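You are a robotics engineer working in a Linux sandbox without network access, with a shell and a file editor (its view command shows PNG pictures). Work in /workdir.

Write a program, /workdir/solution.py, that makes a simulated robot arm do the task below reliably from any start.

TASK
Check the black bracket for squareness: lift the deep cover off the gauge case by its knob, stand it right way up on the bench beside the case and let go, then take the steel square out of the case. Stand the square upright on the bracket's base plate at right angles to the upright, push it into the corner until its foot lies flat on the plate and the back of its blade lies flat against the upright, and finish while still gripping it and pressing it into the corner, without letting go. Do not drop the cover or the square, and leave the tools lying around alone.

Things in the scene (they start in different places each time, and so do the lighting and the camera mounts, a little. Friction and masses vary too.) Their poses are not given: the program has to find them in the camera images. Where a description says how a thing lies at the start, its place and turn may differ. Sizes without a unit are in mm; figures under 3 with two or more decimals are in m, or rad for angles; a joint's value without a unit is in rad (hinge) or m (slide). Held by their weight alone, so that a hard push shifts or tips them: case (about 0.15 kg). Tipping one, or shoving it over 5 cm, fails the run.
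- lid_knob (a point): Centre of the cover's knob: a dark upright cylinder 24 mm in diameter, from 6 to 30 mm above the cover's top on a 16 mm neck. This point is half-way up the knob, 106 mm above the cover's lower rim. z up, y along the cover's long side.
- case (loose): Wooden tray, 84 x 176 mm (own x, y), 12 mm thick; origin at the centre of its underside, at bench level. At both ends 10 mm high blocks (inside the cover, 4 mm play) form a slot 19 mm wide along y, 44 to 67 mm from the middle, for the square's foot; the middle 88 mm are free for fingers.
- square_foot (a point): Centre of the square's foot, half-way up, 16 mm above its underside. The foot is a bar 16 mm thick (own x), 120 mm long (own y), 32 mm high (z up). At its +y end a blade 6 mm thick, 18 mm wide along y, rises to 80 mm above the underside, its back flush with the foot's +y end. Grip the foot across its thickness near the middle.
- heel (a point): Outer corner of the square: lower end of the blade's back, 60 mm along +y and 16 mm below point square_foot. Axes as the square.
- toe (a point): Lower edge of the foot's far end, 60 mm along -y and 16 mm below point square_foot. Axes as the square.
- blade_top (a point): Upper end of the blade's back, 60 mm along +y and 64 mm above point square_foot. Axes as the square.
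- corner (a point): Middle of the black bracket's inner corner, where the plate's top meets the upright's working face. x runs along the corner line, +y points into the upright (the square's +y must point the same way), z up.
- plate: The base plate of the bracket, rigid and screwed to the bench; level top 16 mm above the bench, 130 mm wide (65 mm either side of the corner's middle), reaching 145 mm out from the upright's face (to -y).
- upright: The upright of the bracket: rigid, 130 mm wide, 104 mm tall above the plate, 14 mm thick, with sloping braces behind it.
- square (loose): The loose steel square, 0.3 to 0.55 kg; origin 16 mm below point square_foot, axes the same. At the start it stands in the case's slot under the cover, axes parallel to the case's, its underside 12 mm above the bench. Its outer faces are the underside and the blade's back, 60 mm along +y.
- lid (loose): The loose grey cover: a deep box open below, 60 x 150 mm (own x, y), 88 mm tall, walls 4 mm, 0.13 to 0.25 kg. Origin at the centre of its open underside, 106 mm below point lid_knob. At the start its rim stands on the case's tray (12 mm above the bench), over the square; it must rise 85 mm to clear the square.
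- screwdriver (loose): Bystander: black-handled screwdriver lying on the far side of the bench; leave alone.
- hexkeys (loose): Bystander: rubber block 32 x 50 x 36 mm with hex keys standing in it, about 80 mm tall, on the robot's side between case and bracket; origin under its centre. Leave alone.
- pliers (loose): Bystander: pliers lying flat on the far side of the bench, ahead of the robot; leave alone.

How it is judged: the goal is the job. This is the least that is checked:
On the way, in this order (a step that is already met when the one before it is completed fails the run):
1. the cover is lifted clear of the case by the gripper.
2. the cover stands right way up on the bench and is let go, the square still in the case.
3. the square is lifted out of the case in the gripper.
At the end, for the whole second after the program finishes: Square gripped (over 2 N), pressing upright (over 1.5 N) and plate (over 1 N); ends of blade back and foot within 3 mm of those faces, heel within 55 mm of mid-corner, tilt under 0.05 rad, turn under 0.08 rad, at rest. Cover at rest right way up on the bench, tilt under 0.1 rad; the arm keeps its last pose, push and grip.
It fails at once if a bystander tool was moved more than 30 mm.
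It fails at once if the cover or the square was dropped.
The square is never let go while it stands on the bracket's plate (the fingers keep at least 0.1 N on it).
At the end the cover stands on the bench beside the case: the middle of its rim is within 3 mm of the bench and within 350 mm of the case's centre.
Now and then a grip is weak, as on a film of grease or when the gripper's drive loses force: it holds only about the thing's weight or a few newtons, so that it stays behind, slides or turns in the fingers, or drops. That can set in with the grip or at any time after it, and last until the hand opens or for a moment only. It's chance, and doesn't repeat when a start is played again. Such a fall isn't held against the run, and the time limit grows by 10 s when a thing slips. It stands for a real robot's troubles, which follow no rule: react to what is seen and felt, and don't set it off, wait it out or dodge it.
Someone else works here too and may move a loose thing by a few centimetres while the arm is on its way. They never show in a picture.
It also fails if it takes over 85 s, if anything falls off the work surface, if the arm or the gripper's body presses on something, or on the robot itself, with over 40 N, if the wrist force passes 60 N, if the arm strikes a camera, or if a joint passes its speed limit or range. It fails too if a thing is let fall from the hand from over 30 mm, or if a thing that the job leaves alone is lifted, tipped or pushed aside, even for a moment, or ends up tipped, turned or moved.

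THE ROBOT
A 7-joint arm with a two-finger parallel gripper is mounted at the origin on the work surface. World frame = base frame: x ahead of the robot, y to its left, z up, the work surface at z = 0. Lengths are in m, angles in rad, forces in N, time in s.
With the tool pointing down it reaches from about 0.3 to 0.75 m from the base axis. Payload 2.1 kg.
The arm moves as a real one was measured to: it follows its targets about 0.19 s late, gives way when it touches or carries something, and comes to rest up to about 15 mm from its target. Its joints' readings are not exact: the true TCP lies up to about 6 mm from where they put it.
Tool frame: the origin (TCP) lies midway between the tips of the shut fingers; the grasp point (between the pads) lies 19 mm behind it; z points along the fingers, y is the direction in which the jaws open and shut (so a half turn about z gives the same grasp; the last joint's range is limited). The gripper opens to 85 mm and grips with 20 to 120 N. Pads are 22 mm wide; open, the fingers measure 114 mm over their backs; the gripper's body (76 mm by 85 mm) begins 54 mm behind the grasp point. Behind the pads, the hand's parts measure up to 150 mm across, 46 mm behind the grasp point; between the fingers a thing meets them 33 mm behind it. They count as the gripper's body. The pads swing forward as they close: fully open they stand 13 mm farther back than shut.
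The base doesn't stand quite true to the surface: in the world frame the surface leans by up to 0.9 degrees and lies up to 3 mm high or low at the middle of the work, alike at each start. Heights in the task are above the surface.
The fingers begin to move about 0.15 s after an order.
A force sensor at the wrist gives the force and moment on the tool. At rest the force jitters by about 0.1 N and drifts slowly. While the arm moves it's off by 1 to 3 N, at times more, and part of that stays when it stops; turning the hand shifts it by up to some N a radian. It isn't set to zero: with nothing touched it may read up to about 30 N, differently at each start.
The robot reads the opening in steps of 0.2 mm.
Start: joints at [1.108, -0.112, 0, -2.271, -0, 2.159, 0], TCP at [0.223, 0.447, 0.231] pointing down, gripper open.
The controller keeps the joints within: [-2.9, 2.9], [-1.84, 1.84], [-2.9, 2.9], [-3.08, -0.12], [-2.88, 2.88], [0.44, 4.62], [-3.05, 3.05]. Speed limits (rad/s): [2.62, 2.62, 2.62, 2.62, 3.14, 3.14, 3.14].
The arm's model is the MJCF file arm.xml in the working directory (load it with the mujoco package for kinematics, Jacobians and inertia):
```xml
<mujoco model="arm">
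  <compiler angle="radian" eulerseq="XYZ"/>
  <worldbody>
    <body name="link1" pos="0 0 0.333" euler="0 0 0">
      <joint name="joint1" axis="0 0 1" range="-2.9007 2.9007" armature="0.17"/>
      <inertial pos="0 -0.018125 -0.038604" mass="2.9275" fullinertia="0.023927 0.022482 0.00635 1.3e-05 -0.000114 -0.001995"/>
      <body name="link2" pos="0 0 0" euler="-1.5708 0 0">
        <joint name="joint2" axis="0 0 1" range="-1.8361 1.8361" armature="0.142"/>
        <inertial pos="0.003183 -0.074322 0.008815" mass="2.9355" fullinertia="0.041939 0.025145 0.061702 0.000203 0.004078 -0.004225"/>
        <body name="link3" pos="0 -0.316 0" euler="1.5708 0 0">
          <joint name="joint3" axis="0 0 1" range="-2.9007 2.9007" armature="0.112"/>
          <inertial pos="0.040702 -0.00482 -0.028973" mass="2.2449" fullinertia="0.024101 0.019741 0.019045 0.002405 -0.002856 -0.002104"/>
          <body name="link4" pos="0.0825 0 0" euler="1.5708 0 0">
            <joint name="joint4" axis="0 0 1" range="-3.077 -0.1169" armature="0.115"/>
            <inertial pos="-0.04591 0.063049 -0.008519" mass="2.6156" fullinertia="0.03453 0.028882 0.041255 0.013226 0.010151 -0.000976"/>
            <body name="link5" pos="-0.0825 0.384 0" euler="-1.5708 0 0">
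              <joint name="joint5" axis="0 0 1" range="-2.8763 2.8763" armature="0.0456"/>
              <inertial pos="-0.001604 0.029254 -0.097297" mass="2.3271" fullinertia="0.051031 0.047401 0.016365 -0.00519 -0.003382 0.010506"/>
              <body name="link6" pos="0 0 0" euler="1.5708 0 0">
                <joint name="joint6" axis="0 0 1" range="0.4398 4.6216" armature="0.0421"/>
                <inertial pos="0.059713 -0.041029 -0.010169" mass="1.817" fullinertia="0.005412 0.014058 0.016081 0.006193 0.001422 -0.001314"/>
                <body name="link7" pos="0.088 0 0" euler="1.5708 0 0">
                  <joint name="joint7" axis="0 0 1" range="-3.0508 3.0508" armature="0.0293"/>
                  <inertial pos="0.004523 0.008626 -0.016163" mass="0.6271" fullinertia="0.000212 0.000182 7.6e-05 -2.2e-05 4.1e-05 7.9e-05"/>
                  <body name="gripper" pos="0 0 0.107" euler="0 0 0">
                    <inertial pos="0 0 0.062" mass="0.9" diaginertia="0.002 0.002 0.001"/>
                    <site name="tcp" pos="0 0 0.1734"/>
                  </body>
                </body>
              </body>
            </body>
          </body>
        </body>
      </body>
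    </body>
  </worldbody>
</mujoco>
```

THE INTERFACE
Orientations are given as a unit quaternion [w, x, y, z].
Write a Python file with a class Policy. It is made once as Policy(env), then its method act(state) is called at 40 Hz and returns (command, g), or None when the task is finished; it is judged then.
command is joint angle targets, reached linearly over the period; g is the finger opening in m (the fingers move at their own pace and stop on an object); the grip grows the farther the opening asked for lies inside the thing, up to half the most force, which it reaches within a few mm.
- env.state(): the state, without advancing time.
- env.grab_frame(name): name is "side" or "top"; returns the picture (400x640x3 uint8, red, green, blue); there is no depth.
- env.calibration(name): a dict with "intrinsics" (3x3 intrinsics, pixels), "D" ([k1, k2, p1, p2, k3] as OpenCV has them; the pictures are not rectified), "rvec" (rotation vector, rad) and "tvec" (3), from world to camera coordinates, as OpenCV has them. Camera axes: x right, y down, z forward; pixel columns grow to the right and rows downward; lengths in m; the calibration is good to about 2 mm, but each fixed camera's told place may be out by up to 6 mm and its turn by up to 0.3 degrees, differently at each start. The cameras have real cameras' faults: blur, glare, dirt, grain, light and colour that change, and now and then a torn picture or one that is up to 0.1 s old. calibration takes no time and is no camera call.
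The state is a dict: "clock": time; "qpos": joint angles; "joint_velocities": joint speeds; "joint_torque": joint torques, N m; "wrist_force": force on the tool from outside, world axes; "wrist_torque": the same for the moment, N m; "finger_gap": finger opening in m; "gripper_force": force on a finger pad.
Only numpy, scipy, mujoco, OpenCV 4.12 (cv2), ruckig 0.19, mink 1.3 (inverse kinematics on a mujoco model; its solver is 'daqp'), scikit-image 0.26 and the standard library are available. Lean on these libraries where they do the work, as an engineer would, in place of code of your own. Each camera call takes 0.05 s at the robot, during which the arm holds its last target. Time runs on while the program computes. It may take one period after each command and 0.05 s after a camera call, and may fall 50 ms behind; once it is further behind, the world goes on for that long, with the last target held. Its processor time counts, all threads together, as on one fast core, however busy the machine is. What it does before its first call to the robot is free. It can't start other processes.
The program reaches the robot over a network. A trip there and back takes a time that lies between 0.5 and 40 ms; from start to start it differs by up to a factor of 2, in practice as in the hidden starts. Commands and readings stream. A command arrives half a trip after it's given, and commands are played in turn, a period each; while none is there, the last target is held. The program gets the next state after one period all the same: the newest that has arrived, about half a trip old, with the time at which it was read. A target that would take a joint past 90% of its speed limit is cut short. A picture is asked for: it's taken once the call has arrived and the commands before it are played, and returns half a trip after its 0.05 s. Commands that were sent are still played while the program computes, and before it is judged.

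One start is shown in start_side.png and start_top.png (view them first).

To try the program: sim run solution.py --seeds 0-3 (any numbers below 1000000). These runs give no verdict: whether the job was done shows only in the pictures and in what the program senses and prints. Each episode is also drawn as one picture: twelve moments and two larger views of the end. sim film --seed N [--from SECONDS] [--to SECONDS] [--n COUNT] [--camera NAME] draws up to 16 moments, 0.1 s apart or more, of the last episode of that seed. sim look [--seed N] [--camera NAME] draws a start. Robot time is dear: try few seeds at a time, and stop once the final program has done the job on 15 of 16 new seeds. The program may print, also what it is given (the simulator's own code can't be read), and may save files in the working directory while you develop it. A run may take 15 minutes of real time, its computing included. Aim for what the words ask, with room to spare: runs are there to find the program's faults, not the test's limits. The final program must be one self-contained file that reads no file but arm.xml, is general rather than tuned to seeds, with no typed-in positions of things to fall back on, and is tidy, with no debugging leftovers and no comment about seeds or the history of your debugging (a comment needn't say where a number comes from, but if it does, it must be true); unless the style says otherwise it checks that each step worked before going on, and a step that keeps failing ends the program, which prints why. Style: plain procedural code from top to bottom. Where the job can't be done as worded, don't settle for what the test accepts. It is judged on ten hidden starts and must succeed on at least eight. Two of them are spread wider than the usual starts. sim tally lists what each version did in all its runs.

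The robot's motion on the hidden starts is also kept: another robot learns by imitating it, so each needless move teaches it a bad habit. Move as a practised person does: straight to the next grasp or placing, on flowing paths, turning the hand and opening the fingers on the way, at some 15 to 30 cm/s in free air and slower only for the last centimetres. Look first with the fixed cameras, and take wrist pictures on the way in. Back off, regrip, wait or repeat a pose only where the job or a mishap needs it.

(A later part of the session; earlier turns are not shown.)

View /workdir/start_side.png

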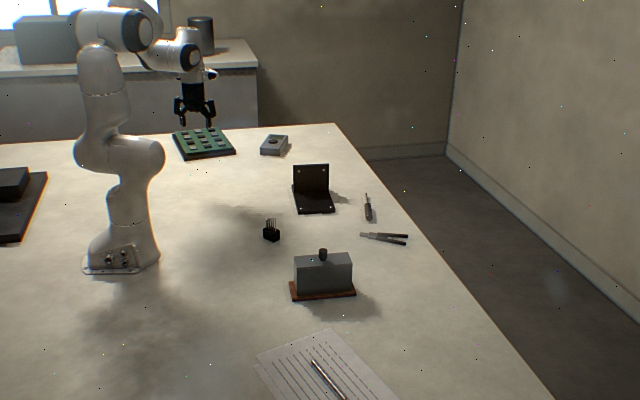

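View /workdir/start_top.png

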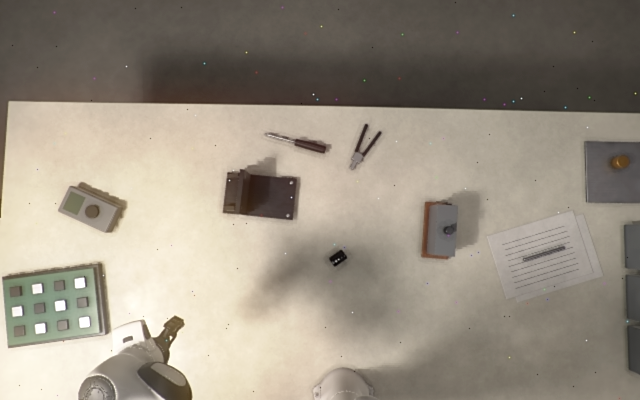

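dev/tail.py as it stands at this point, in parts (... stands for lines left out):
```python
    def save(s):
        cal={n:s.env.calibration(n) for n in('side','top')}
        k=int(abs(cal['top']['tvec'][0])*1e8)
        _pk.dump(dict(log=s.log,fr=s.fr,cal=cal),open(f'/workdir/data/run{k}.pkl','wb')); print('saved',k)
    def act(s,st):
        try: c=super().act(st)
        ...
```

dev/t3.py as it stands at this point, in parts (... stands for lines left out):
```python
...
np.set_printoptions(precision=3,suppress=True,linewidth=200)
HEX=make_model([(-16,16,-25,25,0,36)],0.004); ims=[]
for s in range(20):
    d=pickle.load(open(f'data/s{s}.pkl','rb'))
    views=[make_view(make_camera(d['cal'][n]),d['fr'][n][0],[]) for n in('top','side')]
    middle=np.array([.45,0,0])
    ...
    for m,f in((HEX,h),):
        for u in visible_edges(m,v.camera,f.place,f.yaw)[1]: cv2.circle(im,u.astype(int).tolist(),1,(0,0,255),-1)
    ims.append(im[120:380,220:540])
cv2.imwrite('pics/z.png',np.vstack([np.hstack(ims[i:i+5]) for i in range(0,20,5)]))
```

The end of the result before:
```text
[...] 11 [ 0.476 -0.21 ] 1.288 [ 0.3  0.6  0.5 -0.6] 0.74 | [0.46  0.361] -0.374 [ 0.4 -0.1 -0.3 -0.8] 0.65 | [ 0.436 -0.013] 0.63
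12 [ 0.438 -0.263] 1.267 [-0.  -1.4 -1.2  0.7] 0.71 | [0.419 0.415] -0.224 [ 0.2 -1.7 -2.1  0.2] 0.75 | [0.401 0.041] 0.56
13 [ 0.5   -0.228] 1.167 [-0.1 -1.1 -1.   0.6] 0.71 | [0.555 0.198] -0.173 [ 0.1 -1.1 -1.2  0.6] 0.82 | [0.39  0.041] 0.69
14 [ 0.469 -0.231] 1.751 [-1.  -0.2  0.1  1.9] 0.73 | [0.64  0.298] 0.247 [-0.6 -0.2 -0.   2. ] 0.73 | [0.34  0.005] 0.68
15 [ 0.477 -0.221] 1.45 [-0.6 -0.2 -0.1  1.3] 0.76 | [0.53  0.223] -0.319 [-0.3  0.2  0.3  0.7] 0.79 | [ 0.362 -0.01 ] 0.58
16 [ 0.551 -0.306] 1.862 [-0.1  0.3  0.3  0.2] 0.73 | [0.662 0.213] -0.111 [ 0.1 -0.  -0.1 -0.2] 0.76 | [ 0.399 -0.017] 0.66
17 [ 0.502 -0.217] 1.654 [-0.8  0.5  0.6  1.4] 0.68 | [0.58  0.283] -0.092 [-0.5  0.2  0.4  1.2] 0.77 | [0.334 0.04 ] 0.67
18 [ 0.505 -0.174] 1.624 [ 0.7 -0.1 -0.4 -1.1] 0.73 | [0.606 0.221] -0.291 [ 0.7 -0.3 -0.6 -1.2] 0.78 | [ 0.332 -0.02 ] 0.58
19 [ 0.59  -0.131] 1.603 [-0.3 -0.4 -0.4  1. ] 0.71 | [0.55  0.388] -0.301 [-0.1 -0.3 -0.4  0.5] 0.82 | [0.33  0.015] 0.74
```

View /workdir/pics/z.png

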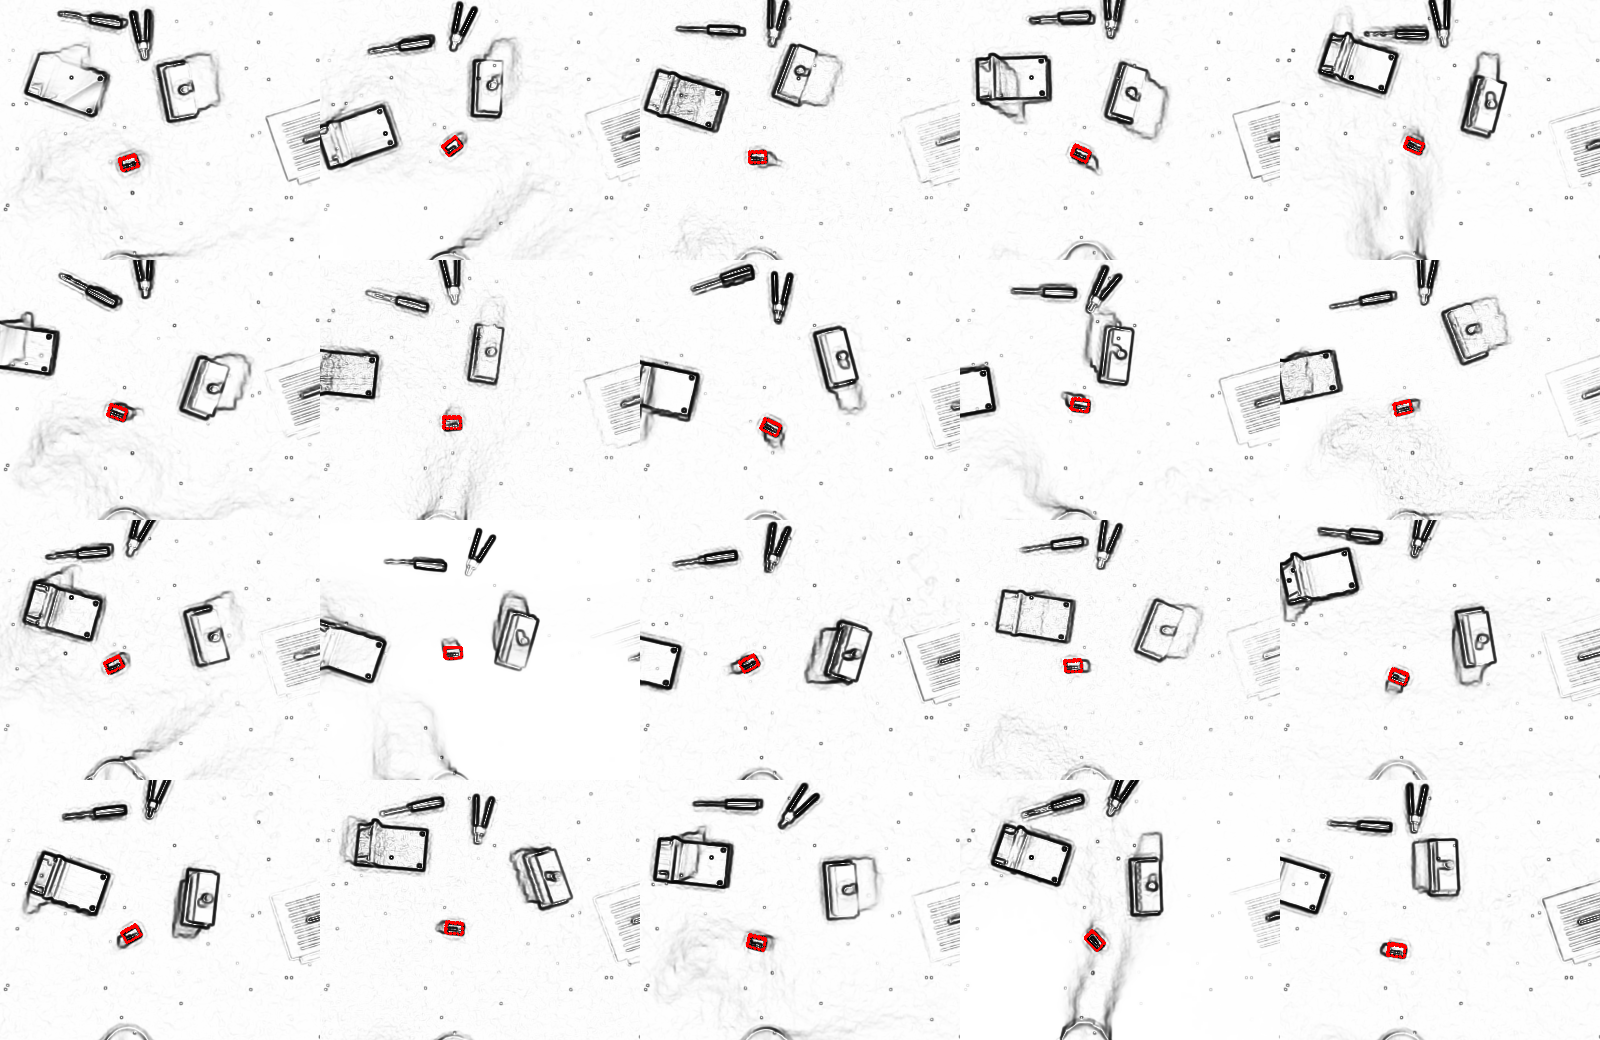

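```bash
cd /workdir; cp solution.py dev/v1.py; cat > solution.py <<'E'
"""Uncover a steel square and press it into the corner of a bracket.

Things are found by fitting box models to the edges in the two fixed cameras.
Every function that takes robot time is a generator that yields one command per
period; do_job, near the bottom, is the job from start to finish.
A hand pose is [x, y, z, yaw, pitch] of the TCP; pitch is about the jaws' axis.
"""
import itertools
from collections import deque
from types import SimpleNamespace

import cv2
import mink
import mujoco
import numpy as np
from scipy.signal.windows import hann
from scipy.spatial.transform import Rotation

cv2.setNumThreads(1)


class Mishap(Exception):
    """A step went wrong and may be tried again."""


class JobFailed(Exception):
    """The job cannot go on."""


def turn(yaw):
    c, s = np.cos(yaw), np.sin(yaw)
    return np.array([[c, -s, 0], [s, c, 0], [0, 0, 1]])


def nearest_angle(angle, to, period=2 * np.pi):
    return angle + period * np.round((to - angle) / period)


def bearing(place):
    return np.arctan2(place[1], place[0])


def distance(a, b):
    """Distance along the bench."""
    return np.linalg.norm(a[..., :2] - b[..., :2], axis=-1)


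# ---------------------------------------------------------------- the things

BENCH = 0.001               # where the joint readings put the bench
TRAY_TOP = 0.012
PLATE_TOP = 0.016
KNOB_GRIP = 0.095           # TCP above the cover's rim when the knob is held
FOOT_GRIP = 0.008           # TCP above the square's underside when the foot is held
HEEL = 0.060                # from the middle of the foot to the blade's back
KNOB = SimpleNamespace(name="cover", width=0.024, opening=0.062, weight=1.9)
FOOT = SimpleNamespace(name="square", width=0.016, opening=0.050, weight=4.2)


def make_model(boxes, spacing, grip=0.0):
    """Points along the edges of boxes given as (x0, x1, y0, y1, z0, z1) in mm.

    grip is the TCP's height over the model's origin for picking the thing up.
    """
    boxes = np.reshape(boxes, (-1, 3, 2)) / 1000
    points, tangents = [], []
    for box, axis in itertools.product(boxes, range(3)):
        count = max(1, round(np.ptp(box[axis]) / spacing))
        spans = list(box)
        spans[axis] = box[axis, 0] + np.ptp(box[axis]) * (np.arange(count) + 0.5) / count
        points += itertools.product(*spans)
        tangents += [np.eye(3)[axis]] * (4 * count)
    return SimpleNamespace(boxes=boxes, points=np.array(points), tangents=np.array(tangents),
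                           top=boxes[:, 2, 1].max(), grip=grip)


def on_tray(boxes):
    return [(-42, 42, -88, 88, 0, 12)] + [np.add(box, (0, 0, 0, 0, 12, 12)) for box in boxes]


COVER_BOXES = [(-30, 30, -75, 75, 0, 88), (-10.5, 10.5, -10.5, 10.5, 94, 118)]
SQUARE_BOXES = [(-8, 8, -60, 60, 0, 32), (-3, 3, 42, 60, 32, 80)]
COVER = make_model(COVER_BOXES, 0.008, KNOB_GRIP)
SQUARE = make_model(SQUARE_BOXES, 0.005, FOOT_GRIP)
SHUT_CASE = make_model(on_tray(COVER_BOXES), 0.008, TRAY_TOP + KNOB_GRIP)
OPEN_CASE = make_model(on_tray(SQUARE_BOXES), 0.006, TRAY_TOP + FOOT_GRIP)
BRACKET = make_model([(-65, 65, -145, 75, 0, 16), (-65, 65, 0, 14, 16, 120)], 0.008)
HEX_BLOCK = make_model([(-16, 16, -25, 25, 0, 36)], 0.004)


# -------------------------------------------------------------------- seeing

SEEN = 0.42                 # least edge agreement of a thing that is really there


def make_camera(calibration):
    matrix = np.array(calibration["intrinsics"])
    rotation = cv2.Rodrigues(np.array(calibration["rvec"]))[0]
    offset = np.array(calibration["tvec"])
    maps = cv2.initUndistortRectifyMap(matrix, np.array(calibration["D"]), None, matrix,
                                       (640, 400), cv2.CV_32FC1)
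    return SimpleNamespace(linear=matrix @ rotation, offset=matrix @ offset, maps=maps,
                           eye=-rotation.T @ offset, focal=matrix[0, 0])


def project(camera, points):
    rays = points @ camera.linear.T + camera.offset
    return rays[..., :2] / rays[..., 2:]


def sample(image, pixels):
    return cv2.remap(image, pixels.astype(np.float32), None, cv2.INTER_LINEAR)


def make_view(camera, frame, arm):
    """Edge maps of a picture, blank where the arm (a chain of balls) is in the way.

    tensor is the colour structure tensor; field is the edges' direction as a
    doubled-angle vector, of length near 1 on any clear edge.
    """
    image = cv2.remap(frame, *camera.maps, cv2.INTER_LINEAR, borderMode=cv2.BORDER_REPLICATE)
    tone = cv2.GaussianBlur(np.sqrt(image.astype(np.float32) + 8), (0, 0), 0.6)
    gx, gy = cv2.Sobel(tone, -1, 1, 0, scale=0.125), cv2.Sobel(tone, -1, 0, 1, scale=0.125)
    xx, yy, xy = (cv2.transform(part, np.ones((1, 3))) for part in (gx * gx, gy * gy, gx * gy))
    floor = 0.04 + 4 * float(np.median((xx + yy)[::4, ::4]))
    clear = np.ones(xx.shape, np.float32)
    for *centre, radius in arm:
        size = camera.focal * radius / np.linalg.norm(centre - camera.eye)
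        cv2.circle(clear, project(camera, np.array(centre)).astype(int).tolist(), int(size), 0, -1)
    scale = clear / (xx + yy + floor)
    return SimpleNamespace(camera=camera, clear=clear, floor=floor,
                           tensor=cv2.merge([xx * clear, yy * clear, xy * clear]),
                           field=cv2.merge([(xx - yy) * scale, 2 * xy * scale]))


def visible_edges(model, camera, place, yaw):
    """The model's unhidden edge points: world place, pixel, normal in the picture, weight."""
    rotation = turn(yaw)
    rays = rotation.T @ (camera.eye - place) - model.points + 1e-9
    near = (model.boxes[:, None, :, 0] + 2e-4 - model.points) / rays
    far = (model.boxes[:, None, :, 1] - 2e-4 - model.points) / rays
    hidden = np.maximum(near, far).min(2) > np.minimum(near, far).max(2).clip(0)
    shown = ~hidden.any(0)
    points = model.points[shown] @ rotation.T + place
    pixels = project(camera, points)
    along = project(camera, points + 1e-3 * model.tangents[shown] @ rotation.T) - pixels
    length = np.linalg.norm(along, axis=1) + 1e-12
    return points, pixels, along[:, ::-1] * (-1, 1) / length[:, None], length / length.max()


def agreement(found, normals, weights):
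    """Weighted sum of how well samples of a view's field line up with a model's edges."""
    nx, ny = normals.T
    template = np.c_[nx * nx - ny * ny, 2 * nx * ny] * weights[:, None]
    return found.reshape(len(found), -1) @ template.ravel().astype(np.float32)


def disc(radius, step):
    """Level offsets on a grid, within a radius."""
    ticks = step * np.arange(-(radius // step), radius // step + 1)
    offsets = np.array(list(itertools.product(ticks, ticks, [0])))
    return offsets[np.linalg.norm(offsets, axis=1) <= radius]


def score_grid(views, model, centre, offsets, yaws, blur):
    """Edge agreement of the model at every yaw (rows) and offset (columns)."""
    scores = np.zeros((len(yaws), len(offsets)))
    for view in views:
        camera = view.camera
        field = cv2.GaussianBlur(view.field, (0, 0), blur)
        moves = (offsets @ camera.linear.T).astype(np.float32)
        for row, yaw in zip(scores, yaws):
            edges = visible_edges(model, camera, centre, yaw)
            points, _, normals, weights = (part[::3] for part in edges)
            rays = (points @ camera.linear.T + camera.offset).astype(np.float32)
            u, v, depth = (moves[:, None, i] + rays[:, i] for i in range(3))
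            found = cv2.remap(field, u / depth, v / depth, cv2.INTER_NEAREST)
            row += agreement(found, normals, weights / weights.sum())
    return scores


def line_up(views, model, place, yaw, slack):
    """The yaw near this one, and each picture's shift in pixels, at which the edges match best."""
    trials = disc(1.5 + 2 * slack, 1.0)[:, :2]
    yaws = yaw + np.linspace(-0.08, 0.08, 5)
    scores = np.zeros((len(yaws), len(views), len(trials)))
    for (i, angle), (j, view) in itertools.product(enumerate(yaws), enumerate(views)):
        _, pixels, normals, weights = visible_edges(model, view.camera, place, angle)
        found = sample(view.field, pixels + trials[:, None])
        scores[i, j] = agreement(found, normals, weights / weights.sum())
    scores -= 1e-4 * (trials ** 2).sum(1)
    best = scores.max(2).sum(1).argmax()
    return yaws[best], trials[scores[best].argmax(1)]


def edge_offsets(view, pixels, normals, reach):
    """Distance along each normal to the likeliest edge, and that edge's clarity."""
    steps = np.arange(-reach - 0.5, reach + 0.51, 0.5)
    tensor = sample(view.tensor, pixels[:, None] + steps[:, None] * normals[:, None])
    xx, yy, xy = np.moveaxis(tensor, 2, 0)
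    nx, ny = normals[:, :1], normals[:, 1:]
    across = (xx * nx * nx + yy * ny * ny + 2 * xy * nx * ny).clip(0)
    clarity = (2 * across - xx - yy).clip(0) / (xx + yy + view.floor)
    slope = np.sqrt(across)
    peaks = (slope[:, 1:-1] >= slope[:, :-2]) & (slope[:, 1:-1] > slope[:, 2:])
    merit = peaks * clarity[:, 1:-1] * np.exp(-0.5 * (steps[1:-1] / reach) ** 2)
    rows, best = np.arange(len(pixels)), merit.argmax(1)
    a, b, c = (slope[rows, best + i] for i in range(3))
    fraction = np.clip((a - c) / np.minimum(a - 2 * b + c, -1e-9), -1, 1)
    return steps[best + 1] + 0.25 * fraction, merit[rows, best]


def refine(views, model, place, yaw, slack=0.4):
    """Robust fit of x, y and yaw; each picture may be off by some `slack` pixels."""
    place = place.copy()
    yaw, shifts = line_up(views, model, place, yaw, slack)
    for reach in (2.5, 2, 1.5, 1.5):
        stiffness = np.diag(np.r_[100, 100, 1, np.full(shifts.size, slack ** -2)])
        pull = np.r_[0, 0, 0, -shifts.ravel() / slack ** 2]
        matched = in_sight = 0
        for i, view in enumerate(views):
            points, pixels, normals, weights = visible_edges(model, view.camera, place, yaw)
            jacobian = np.zeros((len(points), len(pull)))
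            for j, way in enumerate((*np.eye(3)[:2], np.cross((0, 0, 1), points - place))):
                moved = project(view.camera, points + 1e-4 * way) - pixels
                jacobian[:, j] = (moved * normals).sum(1) / 1e-4
            jacobian[:, 3 + 2 * i:5 + 2 * i] = normals
            pixels = pixels + shifts[i]
            errors, clarity = edge_offsets(view, pixels, normals, reach)
            trust = 0.2 * weights * clarity / (1 + (2 * errors / reach) ** 2)
            stiffness += jacobian.T @ (trust[:, None] * jacobian)
            pull += jacobian.T @ (trust * errors)
            matched += agreement(sample(view.field, pixels[None]), normals, weights)[0]
            in_sight += weights @ sample(view.clear, pixels[None])[0].clip(0.3)
        change = np.linalg.solve(stiffness, pull)
        place[:2] += change[:2]
        yaw += change[2]
        shifts += change[3:].reshape(-1, 2)
    return SimpleNamespace(model=model, place=place, yaw=yaw, shifts=shifts, score=matched / in_sight)


def best_of(fits):
    return max(fits, key=lambda fit: fit.score)


def find(views, model, centre, radius, yaws, tries, slack=0.4):
    """The model's best fit within a radius of a place, at that place's height."""
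    step = 0.012 if radius > 0.15 else 0.005
    offsets = disc(radius, step)
    scores = score_grid(views, model, centre, offsets, yaws, blur=170 * step)
    fits = []
    for _ in range(tries):
        i, j = np.unravel_index(scores.argmax(), scores.shape)
        fits.append(refine(views, model, centre + offsets[j], yaws[i], slack))
        close = distance(offsets, offsets[j]) < 1.5 * step
        scores[np.ix_(abs(yaws - yaws[i]) < 0.25, close)] = -np.inf
    return best_of(fits)


def find_near(views, model, last):
    return find(views, model, last.place, 0.07, last.yaw + np.linspace(-0.36, 0.36, 7), 1)


def track(views, thing):
    """The same thing if it has stayed put, or a new fit if it has clearly been moved."""
    stayed = refine(views, thing.model, thing.place, thing.yaw)
    found = find_near(views, thing.model, thing)
    fit = found if found.score > stayed.score + 0.04 else stayed
    moved = distance(fit.place, thing.place) > 0.006 or abs(fit.yaw - thing.yaw) > 0.12
    return fit if moved and fit.score > SEEN else thing


# -------------------------------------------------------------------- moving

PERIOD = 0.025
DELAY = 0.135               # from a command until the readings show it acting
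FAST, CARRY, CAREFUL, SLOW, CREEP = 0.28, 0.22, 0.12, 0.06, 0.03
TURN_RATE, PITCH_RATE = 1.3, 0.8
SMOOTHING = hann(22)[1:-1] / hann(22).sum()
SENSOR_TO_PADS = 0.26

# The arm acts as springs and dampers at the joints and at the flange, plus dry friction.
JOINT_SPRING = np.diag([40, 30, 50, 25, 35, 25, 10])
JOINT_DAMPER = np.diag([4, 6, 5, 5, 3, 2, 1])
FLANGE_SPRING = np.diag([400, 400, 400, 15, 15, 15])
FLANGE_DAMPER = np.diag([37, 37, 37, 2, 2, 2])
JOINT_FRICTION = np.array([0.55, 0.95, 0.5, 0.8, 0.3, 0.58, 0.37])


def make_robot(env):
    """The robot's working state.

    route holds the poses still to come, one a period, and trail the latest ones
    played; the hand follows the trail's smoothed mean, which rounds every corner.
    push is a force that the hand is to exert, held the thing that it should have.
    """
    model = mujoco.MjModel.from_xml_path("arm.xml")
    robot = SimpleNamespace(
        env=env, model=model, data=mujoco.MjData(model), state=env.state(),
        cameras={name: make_camera(env.calibration(name)) for name in ("top", "side")},
        ik=mink.Configuration(model), limits=[mink.ConfigurationLimit(model, 0.5, 0.05)],
        reach=mink.FrameTask("tcp", "site", 1.0, 0.3),
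        posture=mink.PostureTask(model, [0, 0, 0.005, 0, 0, 0, 0]),
        route=deque(), trail=deque(maxlen=len(SMOOTHING)), history=deque(maxlen=20),
        wrenches=deque(maxlen=20), poses=deque(maxlen=20),
        opening=0.085, held=None, push=np.zeros(3), trim=np.zeros(7))
    robot.posture.set_target(robot.state["qpos"])
    robot.ik.update(robot.state["qpos"])
    halt(robot, hand_pose(robot))
    return robot


def hand_rotation(pose):
    return Rotation.from_euler("xyz", [np.pi, pose[4], pose[3]]).as_matrix()


def hand_pose(robot):
    """The hand's pose by the joint readings."""
    q = robot.data.qpos[:] = robot.state["qpos"]
    mujoco.mj_kinematics(robot.model, robot.data)
    _, pitch, yaw = Rotation.from_matrix(robot.data.site_xmat[0].reshape(3, 3)).as_euler("xyz")
    return np.r_[robot.data.site_xpos[0], nearest_angle(yaw, q[0] + q[2] - q[6]), pitch]


def planned_pose(robot):
    return SMOOTHING @ robot.trail


def route_end(robot):
    return (robot.route or robot.trail)[-1]


def periods_left(robot):
    """Periods until the planned motion has come to rest."""
    return len(robot.route) + sum(not np.array_equal(pose, route_end(robot)) for pose in robot.trail)


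def solve_joints(robot, pose):
    rotation = mink.SO3.from_matrix(hand_rotation(pose))
    robot.reach.set_target(mink.SE3.from_rotation_and_translation(rotation, pose[:3]))
    for _ in range(2):
        change = mink.solve_ik(robot.ik, [robot.reach, robot.posture], 1.0, "daqp", 1e-6,
                               limits=robot.limits)
        robot.ik.integrate_inplace(change, 1.0)
    return robot.ik.q


def halt(robot, pose):
    """Drop the planned motion and hold this pose."""
    robot.route.clear()
    robot.trail.extend([pose] * len(SMOOTHING))
    robot.joints, robot.speeds = solve_joints(robot, pose), np.zeros(7)
    robot.history.clear()
    robot.history.append((robot.state["clock"], *robot.joints))


def head_for(robot, pose, speed=FAST):
    """Add a straight stretch to the route."""
    start = route_end(robot)
    change = abs(pose - start)
    seconds = max(np.linalg.norm(change[:3]) / speed, change[3] / TURN_RATE, change[4] / PITCH_RATE)
    robot.route.extend(np.linspace(start, pose, int(np.ceil(seconds / PERIOD)) + 1)[1:])


def tick(robot, lead=0.0, servo=True):
    """One period: advance the plan and command the joint targets that make the arm follow it."""
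    model, data, clock = robot.model, robot.data, robot.state["clock"]
    periods = 1
    if abs(robot.speeds).max() > 0.01:
        periods = int(np.clip(round((clock - robot.history[-1][0]) / PERIOD), 1, 5))
    for _ in range(periods):
        robot.trail.append(robot.route.popleft() if robot.route else robot.trail[-1])
    joints = solve_joints(robot, planned_pose(robot))
    speeds = (joints - robot.joints) / (periods * PERIOD)
    accelerations = ((speeds - robot.speeds) / (periods * PERIOD)).clip(-5, 5)
    robot.joints, robot.speeds = joints, speeds

    robot.history.append((clock, *joints))
    times, *past = np.transpose(robot.history)
    error = [np.interp(clock - DELAY, times, joint) for joint in past] - robot.state["qpos"]
    error = servo * error.clip(-0.02, 0.02)
    robot.trim = (robot.trim + 2.0 * PERIOD * error).clip(-0.04, 0.04)

    data.qpos[:] = joints
    mujoco.mj_forward(model, data)
    flange, tcp, inertia = np.zeros((6, 7)), np.zeros((3, 7)), np.zeros(7)
    mujoco.mj_jacBody(model, data, flange[:3], flange[3:], model.body("gripper").id)
    mujoco.mj_jacSite(model, data, tcp, None, 0)
    mujoco.mj_mulM(model, data, inertia, accelerations)
    torque = (inertia + (JOINT_DAMPER + flange.T @ FLANGE_DAMPER @ flange) @ speeds
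              + JOINT_FRICTION * np.tanh(speeds / 0.015) + tcp.T @ robot.push)
    stretch = np.linalg.solve(JOINT_SPRING + flange.T @ FLANGE_SPRING @ flange, torque)
    command = joints + lead * speeds + stretch + robot.trim + 0.5 * error
    robot.state = yield command.clip(*model.jnt_range.T), robot.opening

    robot.wrenches.append(np.r_[robot.state["wrist_force"], robot.state["wrist_torque"]])
    robot.poses.append(hand_pose(robot))
    if robot.held and robot.state["finger_gap"] < robot.held.width - 0.006:
        name, robot.held, robot.push = robot.held.name, None, np.zeros(3)
        halt(robot, planned_pose(robot))
        raise Mishap(f"the {name} slipped out of the fingers")


def wait(robot, seconds):
    for _ in range(round(seconds / PERIOD)):
        yield from tick(robot)


def wrench(robot, count):
    """The mean of the latest wrist readings."""
    return np.mean(list(robot.wrenches)[-count:], axis=0)


def hand_velocity(robot):
    return (robot.poses[-1] - robot.poses[-3]) / (2 * PERIOD)


def follow(robot, until=0):
    """Play the route until so many periods of motion are left; stop on running into something."""
    while periods_left(robot) > until:
        yield from tick(robot)
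        usual = np.median(robot.wrenches, axis=0)
        if np.linalg.norm((wrench(robot, 2) - usual)[:3]) > 11:
            halt(robot, hand_pose(robot))
            raise Mishap("the hand ran into something")


def feel_way(robot, way, rest, force):
    """Play the route until something resists along `way`; rest is the wrist reading in free air."""
    while periods_left(robot):
        yield from tick(robot)
        resistance = (rest - wrench(robot, 2))[:3] @ way
        stalled = hand_velocity(robot)[:3] @ way < 0.012
        if resistance > force + (0 if stalled else 7):
            halt(robot, hand_pose(robot))
            return
    raise Mishap("the hand met nothing where a surface should be")


def arm_balls(robot):
    """Balls (x, y, z, radius) that cover the arm from the elbow to the fingers."""
    tcp = hand_pose(robot)[:3]
    places = [robot.data.body(name).xpos for name in ("link4", "link5", "link7", "gripper")]
    chain = np.c_[places + [tcp], (0.09, 0.10, 0.06, 0.055, 0.02)]
    return np.vstack([np.linspace(a, b, 6) for a, b in zip(chain, chain[1:])])


def look(robot, *names):
    """Take pictures; the target is set ahead so that a moving arm coasts on meanwhile."""
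    views = []
    for name in names:
        yield from tick(robot, lead=0.04)
        frame = robot.env.grab_frame(name)
        robot.state = robot.env.state()
        views.append(make_view(robot.cameras[name], frame, arm_balls(robot)))
    return views


def close_on(robot, handle):
    robot.opening = 0.0
    gaps = deque(maxlen=3)
    for count in range(50):
        yield from tick(robot)
        gaps.append(robot.state["finger_gap"])
        if count > 10 and np.ptp(gaps) < 0.0005:
            break
    if abs(gaps[-1] - handle.width) > 0.005:
        raise Mishap(f"the fingers missed the {handle.name}")
    halt(robot, hand_pose(robot))
    robot.held, robot.push = handle, np.array([0, 0, handle.weight])


def let_go(robot, opening):
    """Open the fingers; returns as soon as they are clear of what they held."""
    robot.opening, robot.held, robot.push = opening, None, np.zeros(3)
    start = robot.state["finger_gap"]
    for _ in range(30):
        yield from tick(robot)
        if robot.state["finger_gap"] > min(start + 0.004, opening - 0.002):
            break


def pose_at(place, height, yaw, pitch=0.0):
    return np.array([place[0], place[1], BENCH + height, yaw, pitch])


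def rise_to(robot, height, speed=FAST):
    here = route_end(robot)
    if here[2] < BENCH + height:
        head_for(robot, pose_at(here, height, *here[3:]), speed)


# ----------------------------------------------------------------- the steps

ATTEMPTS = 4
DOWN = np.array([0, 0, -1.0])


def survey(robot):
    """Find the case, the bracket and the hex keys, and map the clutter on the bench."""
    middle = np.array([0.45, 0, 0])
    for _ in range(ATTEMPTS):
        views = yield from look(robot, "top", "side")
        case = find(views, SHUT_CASE, middle, 0.5, np.arange(0, np.pi, 0.16), 4, slack=1.5)
        bracket = find(views, BRACKET, middle, 0.55, np.arange(-np.pi, np.pi, 0.16), 6, slack=1.5)
        if min(case.score, bracket.score) > SEEN + 0.1:
            break
    else:
        raise JobFailed("the cameras do not show the case and the bracket")
    # Shift the two cameras' pictures so that they agree on where the case is.
    for view, (du, dv) in zip(views, case.shifts):
        shift, camera = np.array([[1, 0, du], [0, 1, dv], [0, 0, 1]]), view.camera
        camera.linear, camera.offset = shift @ camera.linear, shift @ camera.offset
    between = 0.7 * (case.place + bracket.place) / 2
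    keys = find(views, HEX_BLOCK, between, 0.2, np.arange(0, np.pi, 0.2), 4, slack=1.0)
    edges = views[0].tensor[..., 0] + views[0].tensor[..., 1]
    clutter = cv2.blur(edges / (edges + 10 * views[0].floor), (3, 3))
    return SimpleNamespace(case=case, bracket=bracket, keys=keys, clutter=clutter, cover=None)


def beside(thing, places):
    """Whether a cover or square at these places, turned as the thing is, leaves it room for the hand."""
    across, along, _ = abs((places - thing.place) @ turn(thing.yaw)).T
    return (across > 0.125) | (along > 0.2)


def free_spot(robot, scene, near):
    """A bare patch of bench near a place, where a thing neither hides nor crowds the rest."""
    spots = near * (1, 1, 0) + disc(0.27, 0.015)
    reach = np.linalg.norm(spots, axis=1)
    fit = (reach > 0.36) & (reach < 0.7) & beside(scene.case, spots)
    fit &= distance(spots, scene.keys.place) > 0.15
    fit &= distance(spots, scene.bracket.place) > 0.25
    if scene.cover:
        fit &= beside(scene.cover, spots)
    else:
        for on_the_way in np.linspace(scene.case.place, scene.bracket.place, 8)[1:]:
            fit &= distance(spots, on_the_way) > 0.16
    spots = spots[fit]
    if not len(spots):
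        raise JobFailed("there is no free place on the bench")
    patch = disc(1, 0.12) * (0.065, 0.115, 0) @ turn(scene.case.yaw).T
    clutter = sample(scene.clutter, project(robot.cameras["top"], spots[:, None] + patch)).mean(1)
    side = robot.cameras["side"]
    overlap = (0.14 - abs((spots - side.eye) @ turn(bearing(scene.case.place - side.eye))[:, 1])).clip(0)
    return spots[np.argmin(distance(spots, near) + 2 * clutter + overlap)]


def plan_approach(robot, thing, clear):
    """Route the hand over a thing, no lower than `clear`, and down to its grip, jaws across it."""
    yaw = nearest_angle(thing.yaw + np.pi / 2, bearing(thing.place), np.pi)
    grip = thing.place[2] + thing.model.grip
    rise_to(robot, clear)
    head_for(robot, pose_at(thing.place, clear, yaw))
    head_for(robot, pose_at(thing.place, min(grip + 0.04, clear), yaw), CARRY)
    head_for(robot, pose_at(thing.place, grip, yaw), CAREFUL)


def grasp(robot, thing, handle, clear):
    """Reach for a thing, watching it on the way in, and grip it. Returns where it was."""
    robot.opening = max(robot.opening, handle.opening) if robot.opening < 0.08 else handle.opening
    plan_approach(robot, thing, clear)
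    for _ in range(30):
        yield from follow(robot, until=np.clip(periods_left(robot) - 8, 8, 75))
        arriving = periods_left(robot) <= 8
        seen = track((yield from look(robot, "side")), thing)
        if seen is not thing:
            seen = track((yield from look(robot, "top", "side")), thing)
        if seen is not thing:
            print(f"The {handle.name} has been moved; following it.")
            thing = seen
            robot.route.clear()
            if robot.trail[-1][2] < clear - 0.01:
                halt(robot, planned_pose(robot))
            plan_approach(robot, thing, clear)
        elif arriving:
            yield from close_on(robot, handle)
            return thing
    raise Mishap(f"the {handle.name} does not stay put")


def lower_onto(robot, height):
    """Finish the route and go on down until the load stands; `height` is the TCP's if nothing slid.

    Returns the wrist reading from just before the touch.
    """
    over = route_end(robot)
    head_for(robot, pose_at(over, height + 0.008, *over[3:]), SLOW)
    head_for(robot, pose_at(over, height - 0.02, *over[3:]), CREEP)
    while hand_pose(robot)[2] > over[2] + 0.004 or distance(hand_pose(robot), over) > 0.01:
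        yield from follow(robot, until=periods_left(robot) - 1)
        if not periods_left(robot):
            raise Mishap("the hand did not get to its place")
    yield from feel_way(robot, DOWN, np.median(robot.wrenches, axis=0), 3.5)
    return np.median(list(robot.wrenches)[-12:-2], axis=0)


def move_cover(robot, scene, cover):
    """Lift the cover by its knob and stand it on the bench; returns the place."""
    cover = yield from grasp(robot, cover, KNOB, cover.place[2] + cover.model.top + 0.03)
    if cover.model is SHUT_CASE:
        scene.case = cover
    start = route_end(robot)
    rise_to(robot, TRAY_TOP + KNOB_GRIP + 0.115)
    yield from tick(robot)
    spot = free_spot(robot, scene, scene.case.place)
    yaw = nearest_angle(scene.case.yaw + np.pi / 2, start[3], np.pi)
    head_for(robot, pose_at(0.85 * spot + 0.15 * start[:3], KNOB_GRIP + 0.115, yaw))
    head_for(robot, pose_at(spot, KNOB_GRIP + 0.06, yaw))
    head_for(robot, pose_at(spot, KNOB_GRIP + 0.025, yaw), CAREFUL)
    yield from lower_onto(robot, KNOB_GRIP)
    yield from let_go(robot, FOOT.opening)
    return SimpleNamespace(place=spot, yaw=scene.case.yaw)


def press(robot, force, rest):
    """Press the square on with a force, giving way in pitch until it lies flat."""
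    robot.push = robot.push * (0, 0, 1)
    load = np.array([0, 0, robot.held.weight])
    start = hand_pose(robot)
    steady = 0
    for _ in range(240):
        pose, (fx, fy, fz, *torque) = hand_pose(robot), rest - wrench(robot, 3)
        felt = np.array([fx, fy, fz])
        _, jaws, fingers = hand_rotation(pose).T
        moment = (torque - np.cross(SENSOR_TO_PADS * fingers, felt)) @ jaws
        error = force - felt
        error -= (error @ jaws) * jaws
        robot.push = robot.push + (load + force - robot.push).clip(-0.5, 0.5)
        give = np.r_[0.003 * error.clip(-5, 5), 0, 0.15 * np.clip(moment, -0.6, 0.6)]
        halt(robot, route_end(robot) + PERIOD * give)
        yield from tick(robot, servo=False)
        if distance(pose, start) > 0.008 + 0.06 * abs(pose[4] - start[4]):
            raise Mishap("the square slides in the fingers")
        settled = np.linalg.norm(error) < 1.5 and abs(moment) < 0.25
        steady = steady + 1 if settled and np.linalg.norm(hand_velocity(robot)[:3]) < 0.002 else 0
        if steady > 8:
            print("press", felt.round(1), round(moment, 2), (pose - start).round(4), pose.round(4))
            return
    raise Mishap("the square does not settle")


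def carry_square(robot, scene, goal, yaw):
    """Route the square to a place: low and curving round the hex keys, or else over them."""
    start = route_end(robot)
    share = np.linspace(0, 1, 8)[:, None]
    line = start + share * (pose_at(goal, 0, yaw) - start)
    outward = np.r_[turn(bearing(goal - start[:3]))[:, 1], 0, 0]
    outward *= np.sign(outward @ start)
    path, height = line, 0.115
    for bulge in np.arange(0, 0.16, 0.01) if scene.keys.score > SEEN else ():
        curve = line + bulge * np.sin(np.pi * share) * outward
        room = min(distance(curve, scene.keys.place).min() - 0.125,
                   distance(curve[1:], scene.cover.place).min() - 0.14)
        if room > 0:
            path, height = curve, 0.048
            break
    rise_to(robot, FOOT_GRIP + height, CAREFUL)
    for pose in path[1:]:
        head_for(robot, pose_at(pose, FOOT_GRIP + height, pose[3]), CARRY)
    head_for(robot, pose_at(goal, FOOT_GRIP + 0.045, yaw), CAREFUL)


def seat_square(robot, scene, square):
    """Take the square, stand it on the plate and push it into the corner."""
    square = yield from grasp(robot, square, FOOT, 0.135)
    inward = turn(scene.bracket.yaw)[:, 1]
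    stand = scene.bracket.place - (HEEL + 0.022) * inward
    yaw = route_end(robot)[3] + scene.bracket.yaw - square.yaw
    carry_square(robot, scene, stand, nearest_angle(yaw, bearing(stand)))
    rest = yield from lower_onto(robot, PLATE_TOP + FOOT_GRIP)
    print("plate", hand_pose(robot).round(4))
    robot.push = robot.push + 4 * DOWN
    head_for(robot, route_end(robot) + np.r_[0.05 * inward, 0, 0], CREEP)
    yield from feel_way(robot, inward, rest, 6)
    print("wall", ((hand_pose(robot)[:3] - scene.bracket.place) @ turn(scene.bracket.yaw)).round(4))
    yield from press(robot, 8 * inward + 8 * DOWN, rest)


def show(robot, what, fit):
    print(f"{robot.state['clock']:.2f} {what} {fit.place.round(4)} {fit.yaw:.3f} score {fit.score:.2f}")


def back_off(robot, height):
    yield from let_go(robot, 0.07)
    rise_to(robot, height, CARRY)
    yield from wait(robot, max(0.6, PERIOD * periods_left(robot)))


def step_aside(robot):
    here = route_end(robot)
    rise_to(robot, 0.2)
    head_for(robot, pose_at(0.32 * here / np.linalg.norm(here[:2]), 0.22, here[3]))
    yield from follow(robot)
    return (yield from look(robot, "top", "side"))


def do_job(robot):
    scene = yield from survey(robot)
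    for name in ("case", "bracket", "keys"):
        show(robot, name, getattr(scene, name))
    cover = scene.case
    for _ in range(ATTEMPTS):
        try:
            put = yield from move_cover(robot, scene, cover)
            break
        except Mishap as mishap:
            print(robot.state["clock"], mishap, hand_pose(robot).round(3))
            yield from back_off(robot, 0.16)
            cover = find_near((yield from look(robot, "side")), SHUT_CASE, scene.case)
            show(robot, "again", cover)
            if cover.score < 0.55:
                yield from step_aside(robot)
                raise JobFailed("cover lost")
    rise_to(robot, 0.135)
    views = yield from look(robot, "top", "side")
    case = find_near(views, OPEN_CASE, scene.case)
    square = best_of([case, refine(views, OPEN_CASE, case.place, case.yaw + np.pi)])
    scene.cover = find_near(views, COVER, put)
    print(put.place.round(4))
    show(robot, "cover", scene.cover)
    show(robot, "case", case)
    show(robot, "square", square)
    for _ in range(ATTEMPTS):
        try:
            yield from seat_square(robot, scene, square)
            return
        except Mishap as mishap:
            print(robot.state["clock"], mishap, hand_pose(robot).round(3))
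            if robot.held:
                yield from wait(robot, 1)
                raise JobFailed("held")
            yield from back_off(robot, 0.135)
            views = yield from look(robot, "side")
            show(robot, "again", refine(views, SQUARE, square.place + (0, 0, TRAY_TOP), square.yaw))
            if distance(hand_pose(robot), square.place) > 0.03:
                yield from step_aside(robot)
                raise JobFailed("square lost")
            square = track(views, square)


class Policy:
    def __init__(self, env):
        self.job = do_job(make_robot(env))
        self.started = False

    def act(self, state):
        try:
            command = self.job.send(state if self.started else None)
        except StopIteration:
            return None
        except JobFailed as reason:
            print("Giving up:", reason)
            return None
        self.started = True
        return command
E
cat > dev/tail.py <<'E'


import pickle as _pk
_P=Policy
class _Env:
    def __init__(s,env,o): s.e=env; s.o=o
    def state(s): return s.e.state()
    def calibration(s,n): return s.e.calibration(n)
    def grab_frame(s,n):
        f=s.e.grab_frame(n); s.o.put('fr',(n,s.e.state(),f)); return f
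_mk=make_robot
def make_robot(env):
    global _R; _R=_mk(env); return _R
class Policy(_P):
    def __init__(s,env):
        cal={n:env.calibration(n) for n in('side','top')}; k=int(abs(cal['top']['tvec'][0])*1e8)
        s.f=open(f'/workdir/data/run{k}.pkl','wb',buffering=0); print('saved',k); s.put('cal',cal)
        super().__init__(_Env(env,s))
    def put(s,k,v): s.f.write(_pk.dumps((k,v)))
    def act(s,st):
        c=super().act(st)
        if c is not None: s.put('log',dict(st,cmd=c[0],g=c[1],x=planned_pose(_R),push=_R.push.copy(),trim=_R.trim.copy()))
        return c
E
cat > dev/go.sh <<'E'
#!/bin/bash
# usage: go.sh seeds [extra tail]
cd /workdir; cat solution.py dev/tail.py $2 > dev/logged.py
sim run dev/logged.py --seeds $1 > /tmp/o.txt; grep -v -e '^  printed' -e '^    saved' /tmp/o.txt | sed 's/(forces smoothed.*limit)//'
python - <<'P'
import re,os,pickle
for blk in re.split(r'(?m)^(?=seed \d+:)',open('/tmp/o.txt').read()):
    m=re.match(r'seed (\d+):.*?saved (\d+)',blk,re.S)
    if m:
        f=open(f'data/run{m[2]}.pkl','rb'); d=dict(fr=[],log=[],cal=[])
        try:
            while 1: k,v=pickle.load(f); d[k].append(v)
        except Exception: pass
        d['cal']=d['cal'][0]; d['out']=blk; n=f'data/r{m[1]}.pkl'
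        if os.path.exists(n): os.rename(n,n[:-4]+f'_{int(os.path.getmtime(n))%100000}.pkl')
        pickle.dump(d,open(n,'wb')); os.remove(f.name)
P
E
OPENBLAS_NUM_THREADS=1 python dev/fake.py
cat > dev/t3.py <<'E'
import sys,pickle,time; sys.path.insert(0,'.')
from solution import *
np.set_printoptions(precision=3,suppress=True,linewidth=200)
ims=[]
for s in range(20):
  d=pickle.load(open(f'data/s{s}.pkl','rb')); R=[]
  for k in range(3):
    class Env:
        def state(s): return d['state']
        def calibration(s,n): return d['cal'][n]
        def grab_frame(s,n): return d['fr'][n][k]
    r=make_robot(Env()); g=survey(r); g.send(None)
    try:
        while 1: g.send(d['state'])
    except StopIteration as e: sc=e.value
    R.append(np.r_[[np.r_[f.place[:2],f.yaw,f.score] for f in (sc.case,sc.bracket,sc.keys)]].ravel())
  spot=free_spot(r,sc,sc.case.place)
  print(s,R[0][:8],R[0][[8,9,11]],np.ptp(R,axis=0)[[0,1,2,4,5,6]],(spot-sc.case.place)[:2])
  cam=r.cameras['top']; im=cv2.remap(d['fr']['top'][0],*cam.maps,1)[...,::-1].copy()
  for u in visible_edges(COVER,cam,spot,sc.case.yaw)[1]: cv2.circle(im,u.astype(int).tolist(),1,(0,0,255),-1)
  sc.cover=SimpleNamespace(place=spot); halt(r,pose_at(sc.case.place,.02,0)); carry_square(r,sc,sc.bracket.place-.082*turn(sc.bracket.yaw)[:,1],1.5)
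  for p in r.route: cv2.circle(im,project(cam,p[:3]).astype(int).tolist(),1,(255,0,0) if p[2]<.1 else (0,200,0),-1)
  ims.append(im[120:380,220:540])
cv2.imwrite('pics/z.png',np.vstack([np.hstack(ims[i:i+5]) for i in range(0,20,5)]))
E
OPENBLAS_NUM_THREADS=1 python dev/t3.py
```

View /workdir/pics/z.png

```text
0.19 case [ 0.4774 -0.2213  0.    ] 1.449 score 0.76
0.19 bracket [0.5305 0.223  0.    ] -0.320 score 0.79
0.19 keys [ 0.3616 -0.0098  0.    ] 0.458 score 0.57
7.120000000000036 the hand met nothing where a surface should be [ 0.581 -0.37   0.079 -0.122  0.004]
8.14 again [ 0.4773 -0.2225  0.    ] 1.424 score 0.76
13.205000000000116 the hand met nothing where a surface should be [ 0.581 -0.372  0.079 -0.147  0.004]
14.23 again [ 0.4774 -0.2221  0.    ] 1.427 score 0.76
19.289999999999964 the hand met nothing where a surface should be [ 0.581 -0.371  0.079 -0.145  0.004]
20.31 again [ 0.4774 -0.2221  0.    ] 1.427 score 0.76
25.374999999999652 the hand met nothing where a surface should be [ 0.581 -0.371  0.079 -0.145  0.004]
26.39 again [ 0.4774 -0.222   0.    ] 1.427 score 0.76
0 [ 0.568 -0.172  1.742  0.703  0.603  0.206 -0.341  0.658] [ 0.35  -0.019  0.654] [0. 0. 0. 0. 0. 0.] [-0.195 -0.09 ]
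1 [ 0.578 -0.134  1.497  0.732  0.422  0.316  0.313  0.726] [ 0.397 -0.02   0.602] [0. 0. 0. 0. 0. 0.] [-0.165 -0.12 ]
2 [ 0.63  -0.104  1.218  0.727  0.553  0.277 -0.282  0.831] [0.367 0.011 0.692] [0.    0.    0.001 0.    0.    0.001] [-0.21 -0.06]
3 [ 0.55  -0.119  1.293  0.754  0.585  0.28   0.052  0.77 ] [0.354 0.022 0.676] [0.    0.    0.001 0.    0.    0.   ] [ 0.075 -0.195]
4 [ 0.532 -0.237  1.302  0.733  0.672  0.194 -0.297  0.766] [ 0.404 -0.021  0.618] [0.    0.    0.001 0.    0.    0.003] [-0.165 -0.09 ]
5 [ 0.442 -0.25   1.206  0.732  0.578  0.366 -0.156  0.755] [0.369 0.021 0.723] [0.    0.    0.001 0.    0.    0.   ] [-0.165 -0.105]
6 [ 0.571 -0.14   1.44   0.711  0.506  0.35  -0.087  0.715] [ 0.352 -0.037  0.732] [0.    0.    0.001 0.    0.001 0.002] [ 0.06  -0.135]
7 [ 0.554 -0.201  1.834  0.698  0.45   0.378 -0.187  0.788] [ 0.334 -0.008  0.685] [0. 0. 0. 0. 0. 0.] [ 0.06 -0.12]
8 [ 0.557 -0.12   1.461  0.746  0.415  0.414  0.197  0.817] [ 0.399 -0.01   0.686] [0.    0.    0.001 0.    0.    0.   ] [ 0.075 -0.135]
9 [ 0.622 -0.194  1.908  0.679  0.487  0.366  0.193  0.724] [0.392 0.011 0.646] [0.    0.    0.    0.    0.    0.001] [-0.195 -0.09 ]
10 [ 0.474 -0.268  1.847  0.661  0.549  0.219 -0.251  0.765] [0.375 0.019 0.565] [0.    0.    0.001 0.    0.    0.001] [-0.15  0.09]
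11 [ 0.476 -0.21   1.287  0.745  0.456  0.363 -0.325  0.729] [ 0.436 -0.013  0.633] [0.    0.001 0.001 0.    0.    0.001] [-0.15 -0.09]
12 [ 0.439 -0.262  1.267  0.718  0.419  0.415 -0.224  0.754] [0.401 0.042 0.58 ] [0.    0.    0.001 0.    0.    0.001] [-0.15 -0.09]
13 [ 0.5   -0.228  1.168  0.711  0.555  0.198 -0.173  0.82 ] [0.39  0.041 0.693] [0.    0.    0.002 0.    0.    0.   ] [0.18  0.075]
14 [ 0.469 -0.231  1.751  0.728  0.64   0.298  0.249  0.737] [0.34  0.005 0.69 ] [0.    0.    0.001 0.    0.    0.001] [ 0.12 -0.12]
15 [ 0.477 -0.221  1.449  0.763  0.531  0.223 -0.32   0.79 ] [ 0.362 -0.01   0.573] [0. 0. 0. 0. 0. 0.] [ 0.105 -0.15 ]
16 [ 0.551 -0.306  1.861  0.726  0.662  0.213 -0.111  0.757] [ 0.399 -0.016  0.66 ] [0.    0.    0.005 0.    0.    0.002] [-0.15  0.09]
17 [ 0.502 -0.217  1.654  0.679  0.58   0.283 -0.092  0.77 ] [0.333 0.039 0.674] [0.    0.    0.001 0.    0.    0.   ] [-0.21 -0.03]
18 [ 0.505 -0.174  1.626  0.729  0.606  0.222 -0.292  0.789] [ 0.332 -0.019  0.579] [0.    0.    0.    0.    0.    0.001] [ 0.105 -0.135]
19 [ 0.591 -0.131  1.603  0.713  0.55   0.388 -0.302  0.822] [0.331 0.016 0.749] [0. 0. 0. 0. 0. 0.] [ 0.045 -0.135]
Traceback (most recent call last):
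  File "/workdir/dev/fake.py", line 11, in <module>
    t=time.process_time(); c=p.act(e.state()); T.append(time.process_time()-t)
                             ~~~~~^^^^^^^^^^^
  File "/workdir/solution.py", line 749, in act
    command = self.job.send(state if self.started else None)
  File "/workdir/solution.py", line 719, in do_job
    scene.cover = find_near(views, COVER, put)
                                          ^^^
UnboundLocalError: cannot access local variable 'put' where it is not associated with a value
```

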